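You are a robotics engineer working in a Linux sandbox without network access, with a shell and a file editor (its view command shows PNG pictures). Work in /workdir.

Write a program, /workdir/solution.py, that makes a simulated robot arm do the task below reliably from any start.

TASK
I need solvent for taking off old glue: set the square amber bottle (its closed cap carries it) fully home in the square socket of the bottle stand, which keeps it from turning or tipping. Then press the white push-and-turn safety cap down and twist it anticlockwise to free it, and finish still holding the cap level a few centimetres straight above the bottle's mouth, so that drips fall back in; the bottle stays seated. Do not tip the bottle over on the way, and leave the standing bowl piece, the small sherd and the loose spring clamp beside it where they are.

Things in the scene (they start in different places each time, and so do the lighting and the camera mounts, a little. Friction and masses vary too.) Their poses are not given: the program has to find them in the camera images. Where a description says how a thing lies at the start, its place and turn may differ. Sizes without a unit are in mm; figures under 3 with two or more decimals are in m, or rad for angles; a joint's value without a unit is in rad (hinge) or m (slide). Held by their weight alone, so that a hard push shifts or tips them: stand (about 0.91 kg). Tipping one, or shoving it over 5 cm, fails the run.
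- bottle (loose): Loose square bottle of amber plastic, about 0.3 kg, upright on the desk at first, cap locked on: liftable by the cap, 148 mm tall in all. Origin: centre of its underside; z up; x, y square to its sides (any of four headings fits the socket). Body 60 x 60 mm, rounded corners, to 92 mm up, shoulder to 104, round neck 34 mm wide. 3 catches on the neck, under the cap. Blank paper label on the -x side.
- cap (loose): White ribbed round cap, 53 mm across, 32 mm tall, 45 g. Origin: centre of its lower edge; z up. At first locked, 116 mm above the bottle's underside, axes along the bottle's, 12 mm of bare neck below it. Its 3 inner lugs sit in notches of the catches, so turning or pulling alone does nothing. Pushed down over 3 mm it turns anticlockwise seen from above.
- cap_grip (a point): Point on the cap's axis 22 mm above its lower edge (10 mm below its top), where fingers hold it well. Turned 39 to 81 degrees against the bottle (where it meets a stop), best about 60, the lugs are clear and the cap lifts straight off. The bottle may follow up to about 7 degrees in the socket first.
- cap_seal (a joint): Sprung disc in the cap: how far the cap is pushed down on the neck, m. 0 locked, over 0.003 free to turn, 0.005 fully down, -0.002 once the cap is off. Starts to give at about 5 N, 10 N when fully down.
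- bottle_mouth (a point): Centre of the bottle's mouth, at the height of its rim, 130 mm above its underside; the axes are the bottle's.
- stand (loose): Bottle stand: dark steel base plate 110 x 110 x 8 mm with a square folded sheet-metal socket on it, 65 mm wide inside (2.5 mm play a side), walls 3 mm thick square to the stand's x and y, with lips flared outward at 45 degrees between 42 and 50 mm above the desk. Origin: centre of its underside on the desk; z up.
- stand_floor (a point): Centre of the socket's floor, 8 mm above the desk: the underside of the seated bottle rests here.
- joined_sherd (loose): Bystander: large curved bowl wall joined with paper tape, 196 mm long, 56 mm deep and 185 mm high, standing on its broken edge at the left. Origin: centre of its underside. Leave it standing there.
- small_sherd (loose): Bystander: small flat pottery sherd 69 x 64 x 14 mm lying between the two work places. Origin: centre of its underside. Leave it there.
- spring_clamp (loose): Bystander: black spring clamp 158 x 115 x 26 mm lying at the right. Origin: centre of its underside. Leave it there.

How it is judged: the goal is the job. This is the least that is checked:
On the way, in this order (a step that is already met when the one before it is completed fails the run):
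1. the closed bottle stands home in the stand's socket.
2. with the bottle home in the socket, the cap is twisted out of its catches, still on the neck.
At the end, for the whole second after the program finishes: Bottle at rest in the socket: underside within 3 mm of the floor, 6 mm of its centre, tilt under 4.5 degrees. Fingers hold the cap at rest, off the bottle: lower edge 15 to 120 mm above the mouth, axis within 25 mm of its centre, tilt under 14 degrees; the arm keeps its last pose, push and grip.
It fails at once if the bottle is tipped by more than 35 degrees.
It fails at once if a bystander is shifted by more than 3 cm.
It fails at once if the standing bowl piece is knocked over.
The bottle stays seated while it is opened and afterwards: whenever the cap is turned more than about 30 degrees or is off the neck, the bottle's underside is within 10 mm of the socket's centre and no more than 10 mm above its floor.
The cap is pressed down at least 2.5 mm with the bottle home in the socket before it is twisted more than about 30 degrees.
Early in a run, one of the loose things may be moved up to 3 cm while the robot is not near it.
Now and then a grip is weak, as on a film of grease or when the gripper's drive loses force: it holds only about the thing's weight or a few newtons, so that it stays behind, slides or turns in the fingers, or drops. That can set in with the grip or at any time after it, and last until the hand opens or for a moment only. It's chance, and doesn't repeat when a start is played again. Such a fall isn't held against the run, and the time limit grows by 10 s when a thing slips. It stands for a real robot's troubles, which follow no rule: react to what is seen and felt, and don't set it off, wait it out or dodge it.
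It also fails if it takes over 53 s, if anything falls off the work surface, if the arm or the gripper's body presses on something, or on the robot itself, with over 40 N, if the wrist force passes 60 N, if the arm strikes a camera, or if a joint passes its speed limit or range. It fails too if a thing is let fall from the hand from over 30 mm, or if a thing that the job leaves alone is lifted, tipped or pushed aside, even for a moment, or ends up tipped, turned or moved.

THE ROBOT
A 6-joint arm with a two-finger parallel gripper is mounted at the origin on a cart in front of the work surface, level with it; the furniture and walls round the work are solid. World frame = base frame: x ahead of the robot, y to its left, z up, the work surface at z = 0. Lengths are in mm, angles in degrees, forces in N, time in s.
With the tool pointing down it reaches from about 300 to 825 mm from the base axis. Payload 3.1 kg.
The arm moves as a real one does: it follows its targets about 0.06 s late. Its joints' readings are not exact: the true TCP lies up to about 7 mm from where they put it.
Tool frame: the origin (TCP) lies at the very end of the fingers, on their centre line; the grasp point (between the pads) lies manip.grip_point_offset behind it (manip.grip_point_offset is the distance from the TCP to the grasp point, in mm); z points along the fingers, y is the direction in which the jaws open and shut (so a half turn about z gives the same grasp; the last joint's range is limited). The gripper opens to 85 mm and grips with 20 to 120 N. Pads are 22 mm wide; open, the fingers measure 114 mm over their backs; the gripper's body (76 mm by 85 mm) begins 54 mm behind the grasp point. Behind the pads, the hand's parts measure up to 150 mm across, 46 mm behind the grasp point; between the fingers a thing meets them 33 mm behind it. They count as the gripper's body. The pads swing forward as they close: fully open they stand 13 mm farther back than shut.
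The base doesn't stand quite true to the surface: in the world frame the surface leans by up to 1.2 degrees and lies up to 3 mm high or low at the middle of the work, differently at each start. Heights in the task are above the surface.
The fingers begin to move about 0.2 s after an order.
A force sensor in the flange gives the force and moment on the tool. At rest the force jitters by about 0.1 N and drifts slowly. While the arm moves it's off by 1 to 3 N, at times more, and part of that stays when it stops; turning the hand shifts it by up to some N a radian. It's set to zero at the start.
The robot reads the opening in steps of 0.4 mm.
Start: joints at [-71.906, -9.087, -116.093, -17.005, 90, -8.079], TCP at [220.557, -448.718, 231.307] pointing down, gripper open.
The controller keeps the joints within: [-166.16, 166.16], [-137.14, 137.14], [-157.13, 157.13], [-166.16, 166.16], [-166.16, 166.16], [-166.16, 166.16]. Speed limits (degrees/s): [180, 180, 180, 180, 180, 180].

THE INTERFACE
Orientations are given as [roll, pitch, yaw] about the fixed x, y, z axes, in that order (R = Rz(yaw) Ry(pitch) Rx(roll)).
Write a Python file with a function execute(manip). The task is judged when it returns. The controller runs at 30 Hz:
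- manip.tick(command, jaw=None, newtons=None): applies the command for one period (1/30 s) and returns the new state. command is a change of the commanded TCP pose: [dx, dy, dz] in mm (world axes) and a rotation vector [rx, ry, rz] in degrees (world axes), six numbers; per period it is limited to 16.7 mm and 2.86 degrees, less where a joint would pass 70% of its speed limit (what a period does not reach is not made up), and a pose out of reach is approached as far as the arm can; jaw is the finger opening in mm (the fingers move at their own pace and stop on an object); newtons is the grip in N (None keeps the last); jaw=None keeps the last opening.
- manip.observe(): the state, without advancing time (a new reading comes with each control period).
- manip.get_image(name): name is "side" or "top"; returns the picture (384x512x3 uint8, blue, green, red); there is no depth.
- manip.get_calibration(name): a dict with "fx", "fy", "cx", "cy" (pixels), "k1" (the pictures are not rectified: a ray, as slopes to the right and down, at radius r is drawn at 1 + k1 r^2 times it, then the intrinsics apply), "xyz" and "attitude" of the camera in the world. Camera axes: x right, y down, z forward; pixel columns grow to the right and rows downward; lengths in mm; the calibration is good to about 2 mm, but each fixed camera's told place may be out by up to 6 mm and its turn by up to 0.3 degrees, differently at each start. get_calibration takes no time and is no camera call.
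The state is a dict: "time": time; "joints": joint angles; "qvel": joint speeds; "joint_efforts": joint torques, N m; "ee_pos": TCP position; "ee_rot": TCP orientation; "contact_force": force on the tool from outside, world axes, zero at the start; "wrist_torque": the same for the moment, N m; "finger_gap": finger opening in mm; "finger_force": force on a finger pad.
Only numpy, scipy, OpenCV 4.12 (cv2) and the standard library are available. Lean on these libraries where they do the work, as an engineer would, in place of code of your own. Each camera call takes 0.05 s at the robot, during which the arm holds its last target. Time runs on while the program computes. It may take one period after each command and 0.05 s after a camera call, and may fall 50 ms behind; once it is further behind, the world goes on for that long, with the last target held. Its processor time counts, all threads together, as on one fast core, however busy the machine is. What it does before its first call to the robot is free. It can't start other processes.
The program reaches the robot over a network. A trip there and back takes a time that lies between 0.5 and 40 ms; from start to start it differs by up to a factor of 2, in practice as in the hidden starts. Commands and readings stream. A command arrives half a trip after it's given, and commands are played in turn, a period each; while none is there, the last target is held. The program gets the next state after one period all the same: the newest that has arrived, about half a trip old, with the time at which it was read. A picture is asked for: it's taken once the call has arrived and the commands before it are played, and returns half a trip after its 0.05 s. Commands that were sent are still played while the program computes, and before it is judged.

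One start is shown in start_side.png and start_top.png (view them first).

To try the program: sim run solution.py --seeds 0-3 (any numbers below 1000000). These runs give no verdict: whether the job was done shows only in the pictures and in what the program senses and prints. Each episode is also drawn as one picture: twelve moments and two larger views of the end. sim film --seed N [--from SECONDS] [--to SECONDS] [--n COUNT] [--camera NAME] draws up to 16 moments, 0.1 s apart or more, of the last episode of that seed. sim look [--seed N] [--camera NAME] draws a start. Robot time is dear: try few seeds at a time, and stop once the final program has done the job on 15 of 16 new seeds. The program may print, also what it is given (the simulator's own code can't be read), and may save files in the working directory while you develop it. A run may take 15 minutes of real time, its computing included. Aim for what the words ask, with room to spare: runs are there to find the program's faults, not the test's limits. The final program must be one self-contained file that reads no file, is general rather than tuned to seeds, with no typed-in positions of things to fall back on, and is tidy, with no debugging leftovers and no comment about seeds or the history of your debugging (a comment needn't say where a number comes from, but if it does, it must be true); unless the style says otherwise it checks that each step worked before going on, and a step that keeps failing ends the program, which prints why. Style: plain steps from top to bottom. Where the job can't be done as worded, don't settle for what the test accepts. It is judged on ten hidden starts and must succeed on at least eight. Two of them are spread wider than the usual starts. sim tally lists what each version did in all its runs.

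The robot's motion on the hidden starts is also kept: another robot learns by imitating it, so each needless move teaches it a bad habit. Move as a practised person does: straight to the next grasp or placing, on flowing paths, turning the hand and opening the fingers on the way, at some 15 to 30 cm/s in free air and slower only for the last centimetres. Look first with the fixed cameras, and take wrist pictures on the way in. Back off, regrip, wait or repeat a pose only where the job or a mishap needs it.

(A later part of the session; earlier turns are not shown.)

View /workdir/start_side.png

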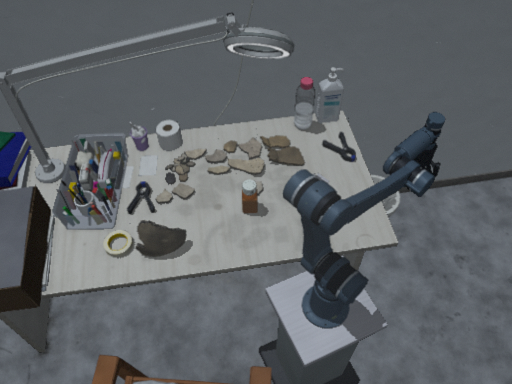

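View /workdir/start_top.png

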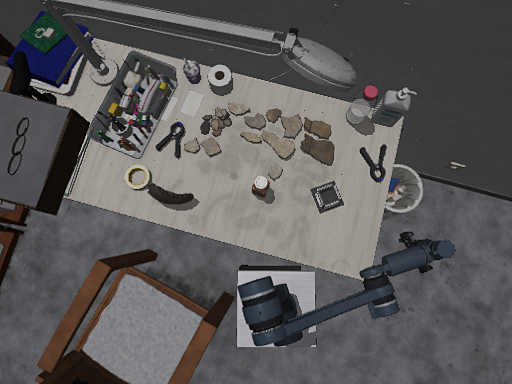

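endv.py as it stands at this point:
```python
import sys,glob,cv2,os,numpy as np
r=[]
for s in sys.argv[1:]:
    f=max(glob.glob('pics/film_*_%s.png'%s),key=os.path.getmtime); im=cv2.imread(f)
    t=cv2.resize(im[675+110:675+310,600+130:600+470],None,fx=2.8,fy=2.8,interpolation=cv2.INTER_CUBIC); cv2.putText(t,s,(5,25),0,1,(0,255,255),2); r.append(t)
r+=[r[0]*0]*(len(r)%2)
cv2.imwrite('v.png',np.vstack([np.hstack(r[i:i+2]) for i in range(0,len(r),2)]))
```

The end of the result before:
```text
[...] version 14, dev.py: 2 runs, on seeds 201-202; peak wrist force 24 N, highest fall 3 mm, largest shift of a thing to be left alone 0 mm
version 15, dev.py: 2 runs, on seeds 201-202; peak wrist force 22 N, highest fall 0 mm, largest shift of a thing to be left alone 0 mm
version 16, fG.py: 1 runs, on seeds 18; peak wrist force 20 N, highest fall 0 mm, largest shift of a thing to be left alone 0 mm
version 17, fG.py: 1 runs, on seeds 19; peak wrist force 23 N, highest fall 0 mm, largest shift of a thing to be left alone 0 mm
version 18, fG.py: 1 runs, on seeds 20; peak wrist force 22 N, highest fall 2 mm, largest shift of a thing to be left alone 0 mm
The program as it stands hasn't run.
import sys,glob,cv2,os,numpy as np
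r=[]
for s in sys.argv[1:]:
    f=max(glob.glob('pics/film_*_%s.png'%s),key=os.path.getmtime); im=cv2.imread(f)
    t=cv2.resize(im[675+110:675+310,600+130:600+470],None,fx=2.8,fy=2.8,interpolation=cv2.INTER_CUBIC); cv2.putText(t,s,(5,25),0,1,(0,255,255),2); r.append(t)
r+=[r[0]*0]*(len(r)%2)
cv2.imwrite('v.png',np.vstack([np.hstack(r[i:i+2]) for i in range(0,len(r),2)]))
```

```bash
cd /workdir && sim run solution.py --seeds 300-307 | grep -v drawn; python3 endv.py $(seq 300 307)
```

```text
seed 300: ran (13.13 s, 0.33 s of it while the program computed)
  peaks (forces smoothed over 0.04 s; joint_speed as a share of its limit): {'wrist_N': 23.23, 'joint_speed': 0.39}
  printed:
    The bottle is home in the socket.
    The cap is off and held above the mouth.
seed 301: ran (12.95 s, 0.14 s of it while the program computed)
  peaks (forces smoothed over 0.04 s; joint_speed as a share of its limit): {'wrist_N': 20.0, 'joint_speed': 0.3}
  printed:
    The bottle is home in the socket.
    The cap is off and held above the mouth.
seed 302: ran (13.15 s, 0.34 s of it while the program computed)
  peaks (forces smoothed over 0.04 s; joint_speed as a share of its limit): {'wrist_N': 22.94, 'joint_speed': 0.3}
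  printed:
    The bottle is home in the socket.
    The cap is off and held above the mouth.
seed 303: ran (12.82 s, 0.17 s of it while the program computed)
  peaks (forces smoothed over 0.04 s; joint_speed as a share of its limit): {'wrist_N': 18.3, 'joint_speed': 0.3}
  printed:
    The bottle is home in the socket.
    The cap is off and held above the mouth.
seed 304: ran (11.86 s, 0.28 s of it while the program computed)
  peaks (forces smoothed over 0.04 s; joint_speed as a share of its limit): {'wrist_N': 21.06, 'joint_speed': 0.3}
  printed:
    The bottle is home in the socket.
    The cap is off and held above the mouth.
seed 305: ran (13.96 s, 0.15 s of it while the program computed)
  peaks (forces smoothed over 0.04 s; joint_speed as a share of its limit): {'wrist_N': 22.95, 'joint_speed': 0.34}
  printed:
    The bottle is home in the socket.
    The cap is off and held above the mouth.
seed 306: ran (13.89 s, 0.22 s of it while the program computed)
  peaks (forces smoothed over 0.04 s; joint_speed as a share of its limit): {'wrist_N': 20.76, 'joint_speed': 0.3}
  printed:
    The bottle is home in the socket.
    The cap is off and held above the mouth.
seed 307: ran (12.87 s, 0.17 s of it while the program computed)
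  peaks (forces smoothed over 0.04 s; joint_speed as a share of its limit): {'wrist_N': 21.61, 'joint_speed': 0.3}
  printed:
    The bottle is home in the socket.
    The cap is off and held above the mouth.
8 run
```

View /workdir/v.png

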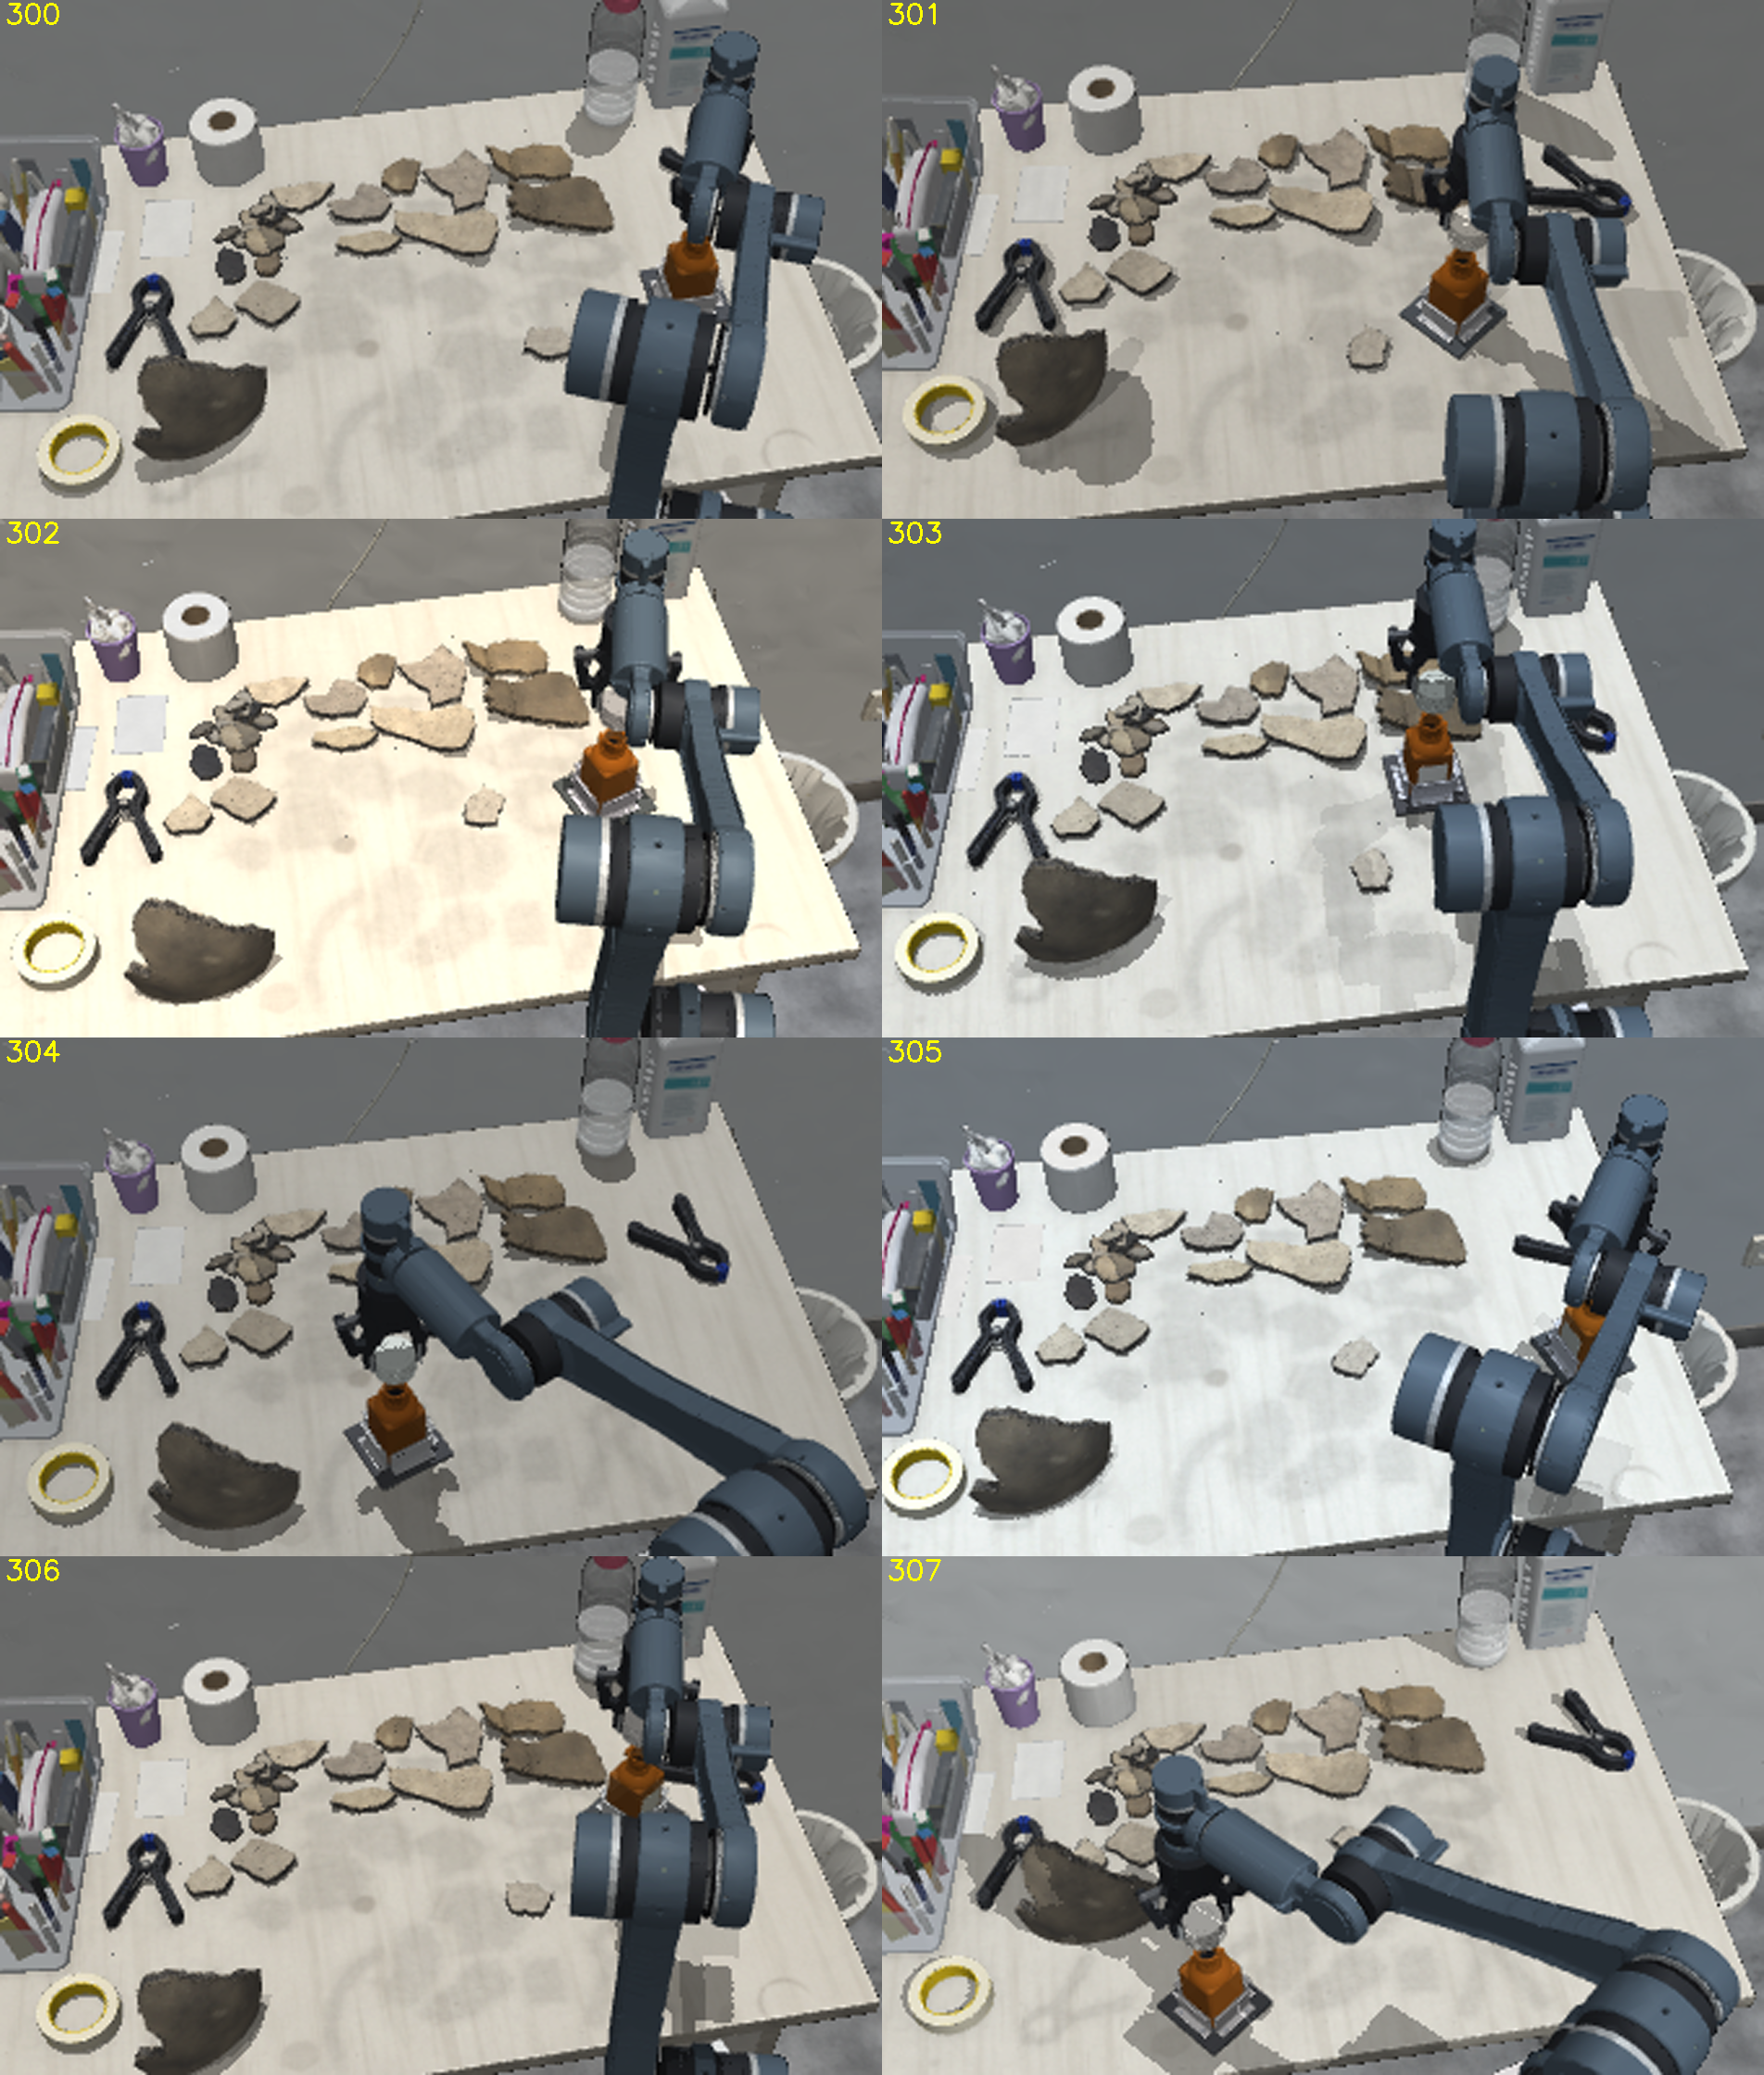

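```bash
cd /workdir && sim run solution.py --seeds 308-315 | grep -v drawn; python3 endv.py $(seq 308 315); cat ends.py; ls -t pics | head -20
```

View /workdir/v.png

```text
seed 308: ran (13.33 s, 0.23 s of it while the program computed)
  peaks (forces smoothed over 0.04 s; joint_speed as a share of its limit): {'wrist_N': 21.47, 'joint_speed': 0.3}
  printed:
    The bottle is home in the socket.
    The cap is off and held above the mouth.
seed 309: ran (12.79 s, 0.42 s of it while the program computed)
  peaks (forces smoothed over 0.04 s; joint_speed as a share of its limit): {'wrist_N': 19.11, 'joint_speed': 0.46}
  printed:
    The bottle is home in the socket.
    The cap is off and held above the mouth.
seed 310: ran (12.64 s, 0.17 s of it while the program computed)
  peaks (forces smoothed over 0.04 s; joint_speed as a share of its limit): {'wrist_N': 19.19, 'joint_speed': 0.48}
  printed:
    The bottle is home in the socket.
    The cap is off and held above the mouth.
seed 311: ran (13.02 s, 0.28 s of it while the program computed)
  peaks (forces smoothed over 0.04 s; joint_speed as a share of its limit): {'wrist_N': 19.12, 'joint_speed': 0.48}
  printed:
    The bottle is home in the socket.
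    The cap is off and held above the mouth.
seed 312: ran (11.67 s, 0.17 s of it while the program computed)
  peaks (forces smoothed over 0.04 s; joint_speed as a share of its limit): {'wrist_N': 18.96, 'joint_speed': 0.52}
  printed:
    The bottle is home in the socket.
    The cap is off and held above the mouth.
seed 313: ran (12.93 s, 0.16 s of it while the program computed)
  peaks (forces smoothed over 0.04 s; joint_speed as a share of its limit): {'wrist_N': 21.73, 'joint_speed': 0.3}
  printed:
    The bottle is home in the socket.
    The cap is off and held above the mouth.
seed 314: ran (13.51 s, 0.33 s of it while the program computed)
  peaks (forces smoothed over 0.04 s; joint_speed as a share of its limit): {'wrist_N': 22.83, 'joint_speed': 0.3}
  printed:
    The bottle is home in the socket.
    The cap is off and held above the mouth.
seed 315: ran (12.36 s, 0.15 s of it while the program computed)
  peaks (forces smoothed over 0.04 s; joint_speed as a share of its limit): {'wrist_N': 21.5, 'joint_speed': 0.3}
  printed:
    The bottle is home in the socket.
    The cap is off and held above the mouth.
8 run
import sys,pickle
from vis import *
r=[]
for f in sys.argv[1:]:
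    L,P=pickle.load(open(f,'rb')); b,n,im,c,s=P[-2]
    v=View(im,c); c0=np.round(v.project(s['ee_pos']-[0,0,50])).astype(int)-[30,42]
    t=cv2.resize(np.clip(im[c0[1]:c0[1]+84,c0[0]:c0[0]+60]*1.4,0,255).astype(np.uint8),None,fx=6,fy=6,interpolation=cv2.INTER_CUBIC)
    cv2.putText(t,f[5:-4],(3,15),0,.6,(0,255,255)); r.append(t)
r+=[r[0]*0]*(-len(r)%4)
cv2.imwrite('v.png',np.vstack([np.hstack(r[i:i+4]) for i in range(0,len(r),4)]))
film_53_315.png
film_53_314.png
film_53_313.png
film_53_312.png
film_53_311.png
film_53_310.png
film_53_309.png
film_53_308.png
film_45_307.png
film_45_306.png
film_45_305.png
film_45_304.png
film_45_303.png
film_45_302.png
film_45_301.png
film_45_300.png
film_37_20.png
film_36_19.png
film_35_18.png
film_34_202.png
```

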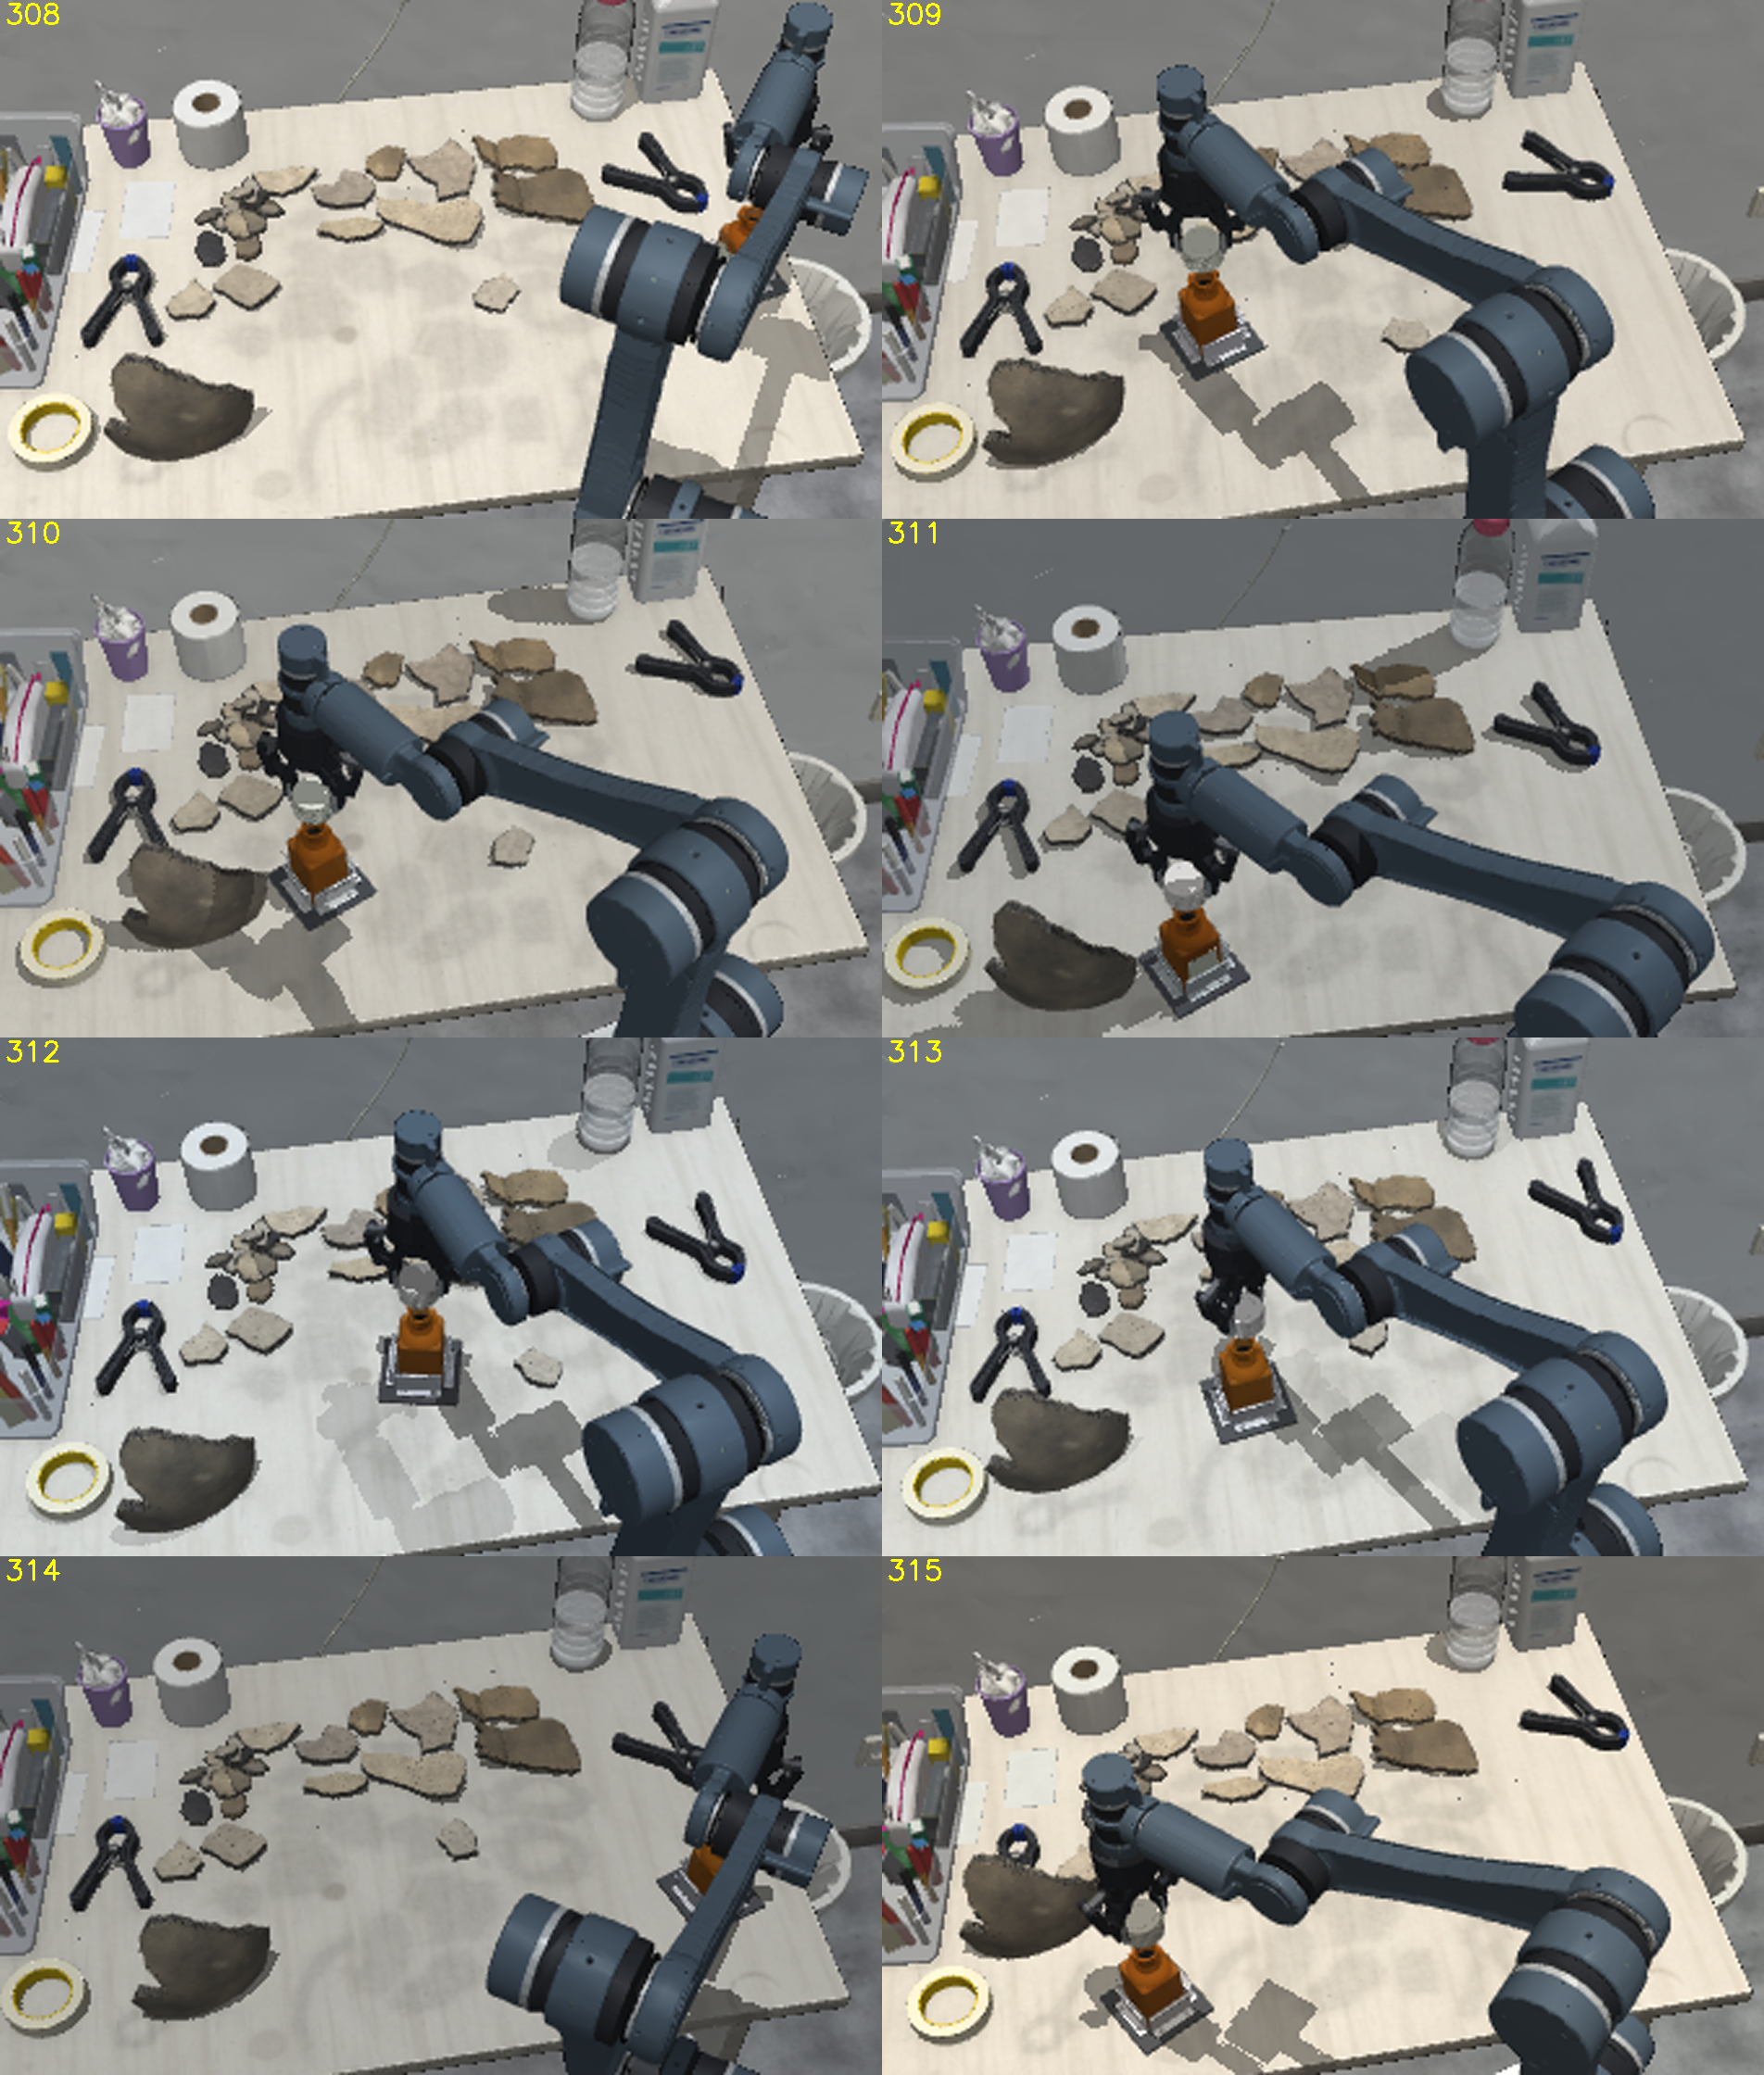

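```bash
cd /workdir && python3 - <<'E'
import cv2,glob,numpy as np
r=[]
for s in (300,305,308,314):
    im=cv2.imread(glob.glob('pics/film_*_%d.png'%s)[0]); print(im.shape)
    t=cv2.resize(im[675:,:600],None,fx=1.55,fy=1.55,interpolation=cv2.INTER_CUBIC); cv2.putText(t,str(s),(5,60),0,1,(0,255,255),2); r.append(t)
cv2.imwrite('v.png',np.vstack([np.hstack(r[:2]),np.hstack(r[2:])]))
E
sim tally; awk 'length>120' solution.py | wc -l; grep -niE "seed|dbg|debug|open\(" solution.py
```

View /workdir/v.png

```text
(1125, 1200, 3)
(1125, 1200, 3)
(1125, 1200, 3)
(1125, 1200, 3)
versions 1-7: 17 runs
version 8, fD.py: 1 runs, on seeds 13; peak wrist force 25 N, highest fall 6 mm, largest shift of a thing to be left alone 0 mm
version 9, fA.py: 1 runs, on seeds 14; peak wrist force 22 N, highest fall 0 mm, largest shift of a thing to be left alone 0 mm
version 10, fC.py: 1 runs, on seeds 15; peak wrist force 21 N, highest fall 1 mm, largest shift of a thing to be left alone 0 mm
version 11, fE.py: 1 runs, on seeds 16; peak wrist force 23 N, highest fall 14 mm, largest shift of a thing to be left alone 0 mm
version 12, fF.py: 1 runs, on seeds 17; peak wrist force 20 N, highest fall 46 mm, largest shift of a thing to be left alone 0 mm
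version 13, solution.py: 8 runs, on seeds 200-207; peak wrist force 24 N, highest fall 4 mm, largest shift of a thing to be left alone 0 mm
version 14, dev.py: 2 runs, on seeds 201-202; peak wrist force 24 N, highest fall 3 mm, largest shift of a thing to be left alone 0 mm
version 15, dev.py: 2 runs, on seeds 201-202; peak wrist force 22 N, highest fall 0 mm, largest shift of a thing to be left alone 0 mm
version 16, fG.py: 1 runs, on seeds 18; peak wrist force 20 N, highest fall 0 mm, largest shift of a thing to be left alone 0 mm
version 17, fG.py: 1 runs, on seeds 19; peak wrist force 23 N, highest fall 0 mm, largest shift of a thing to be left alone 0 mm
version 18, fG.py: 1 runs, on seeds 20; peak wrist force 22 N, highest fall 2 mm, largest shift of a thing to be left alone 0 mm
version 19, solution.py as it stands: 16 runs, on seeds 300-315; peak wrist force 23 N, highest fall 1 mm, largest shift of a thing to be left alone 0 mm
0
```

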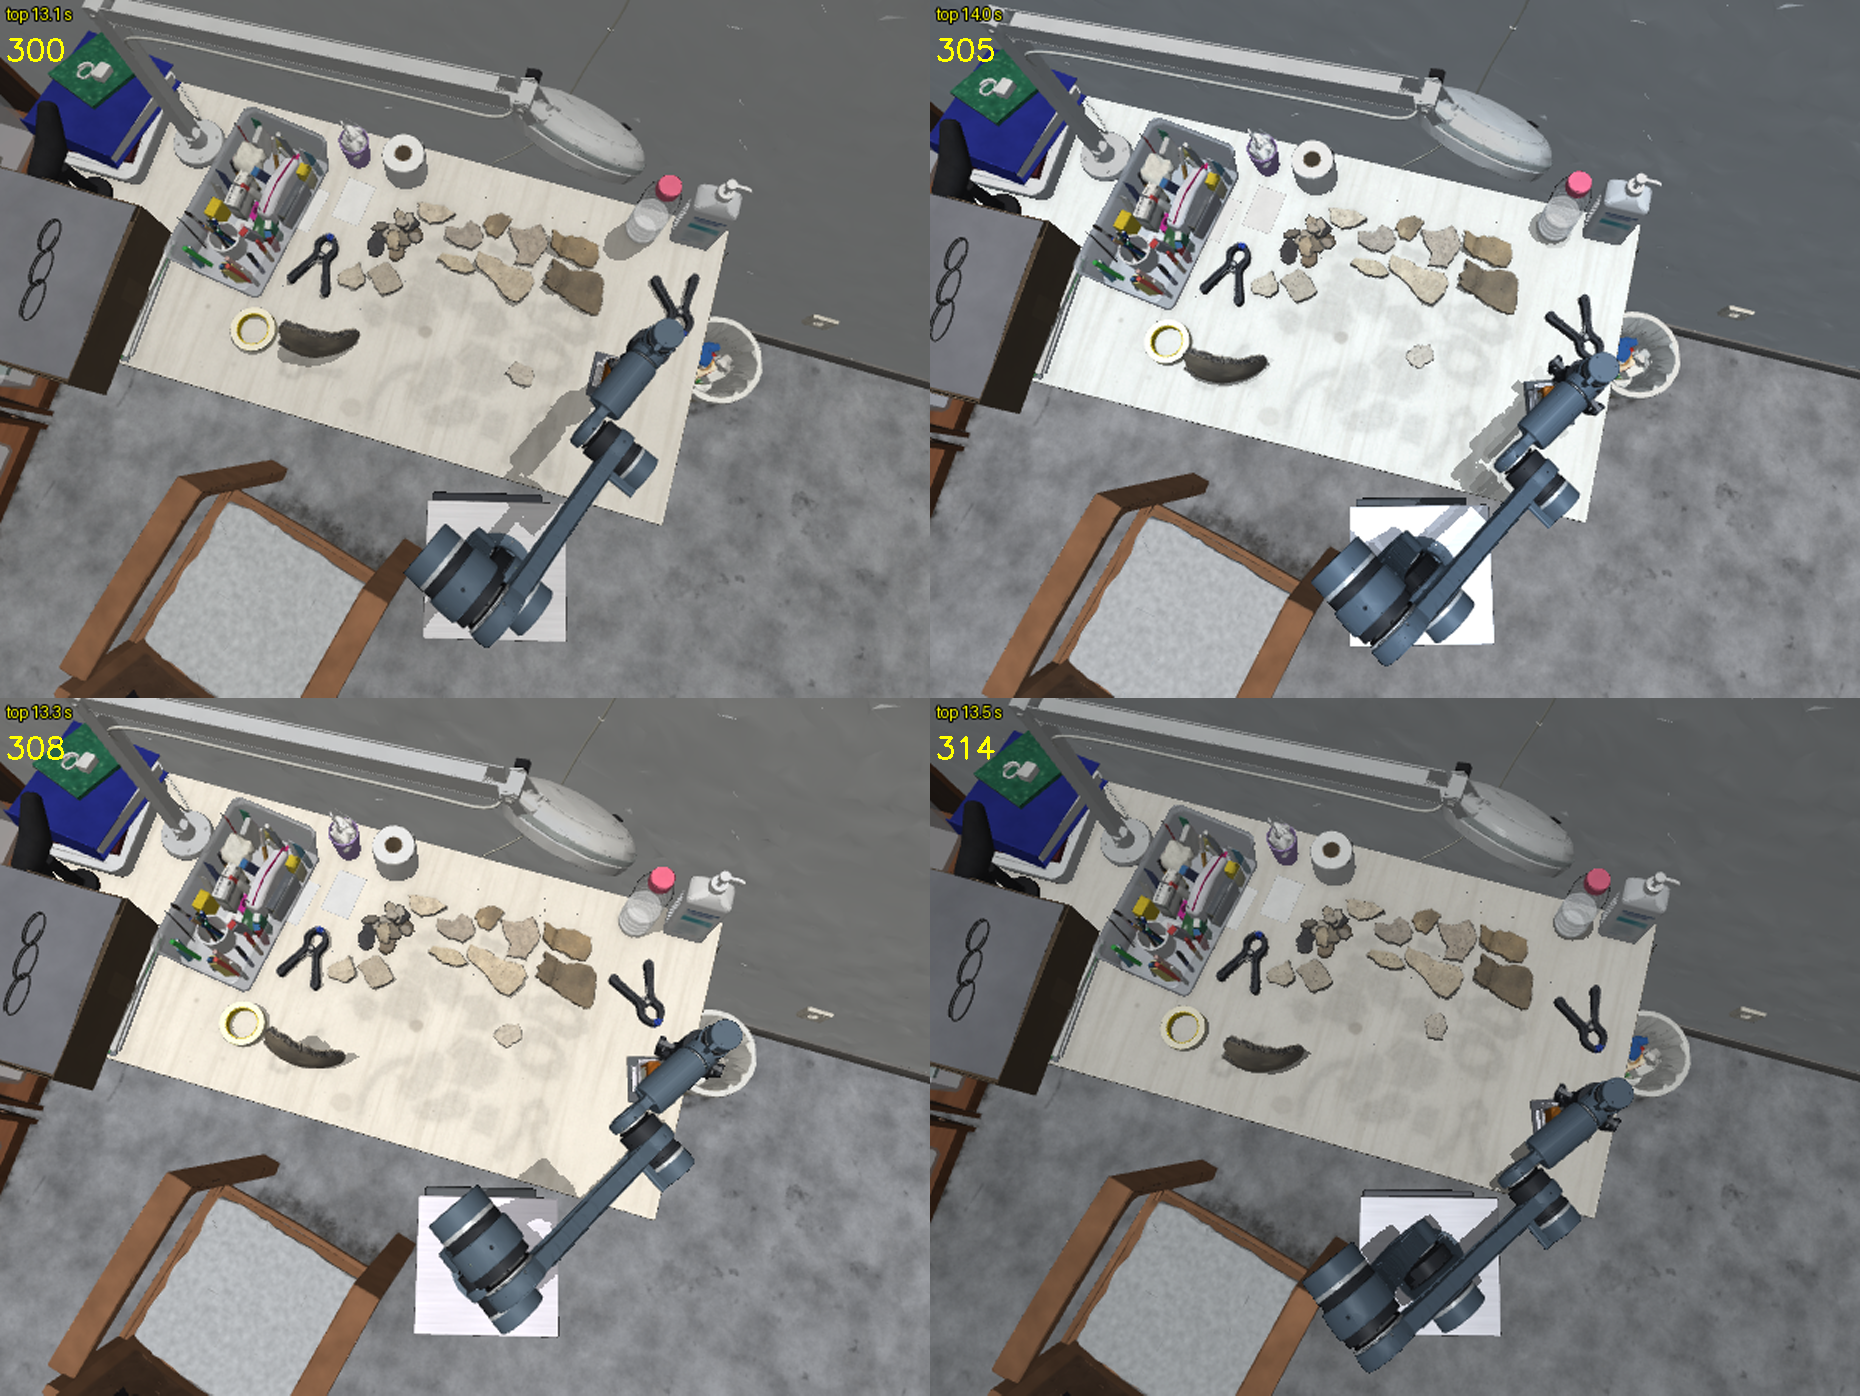

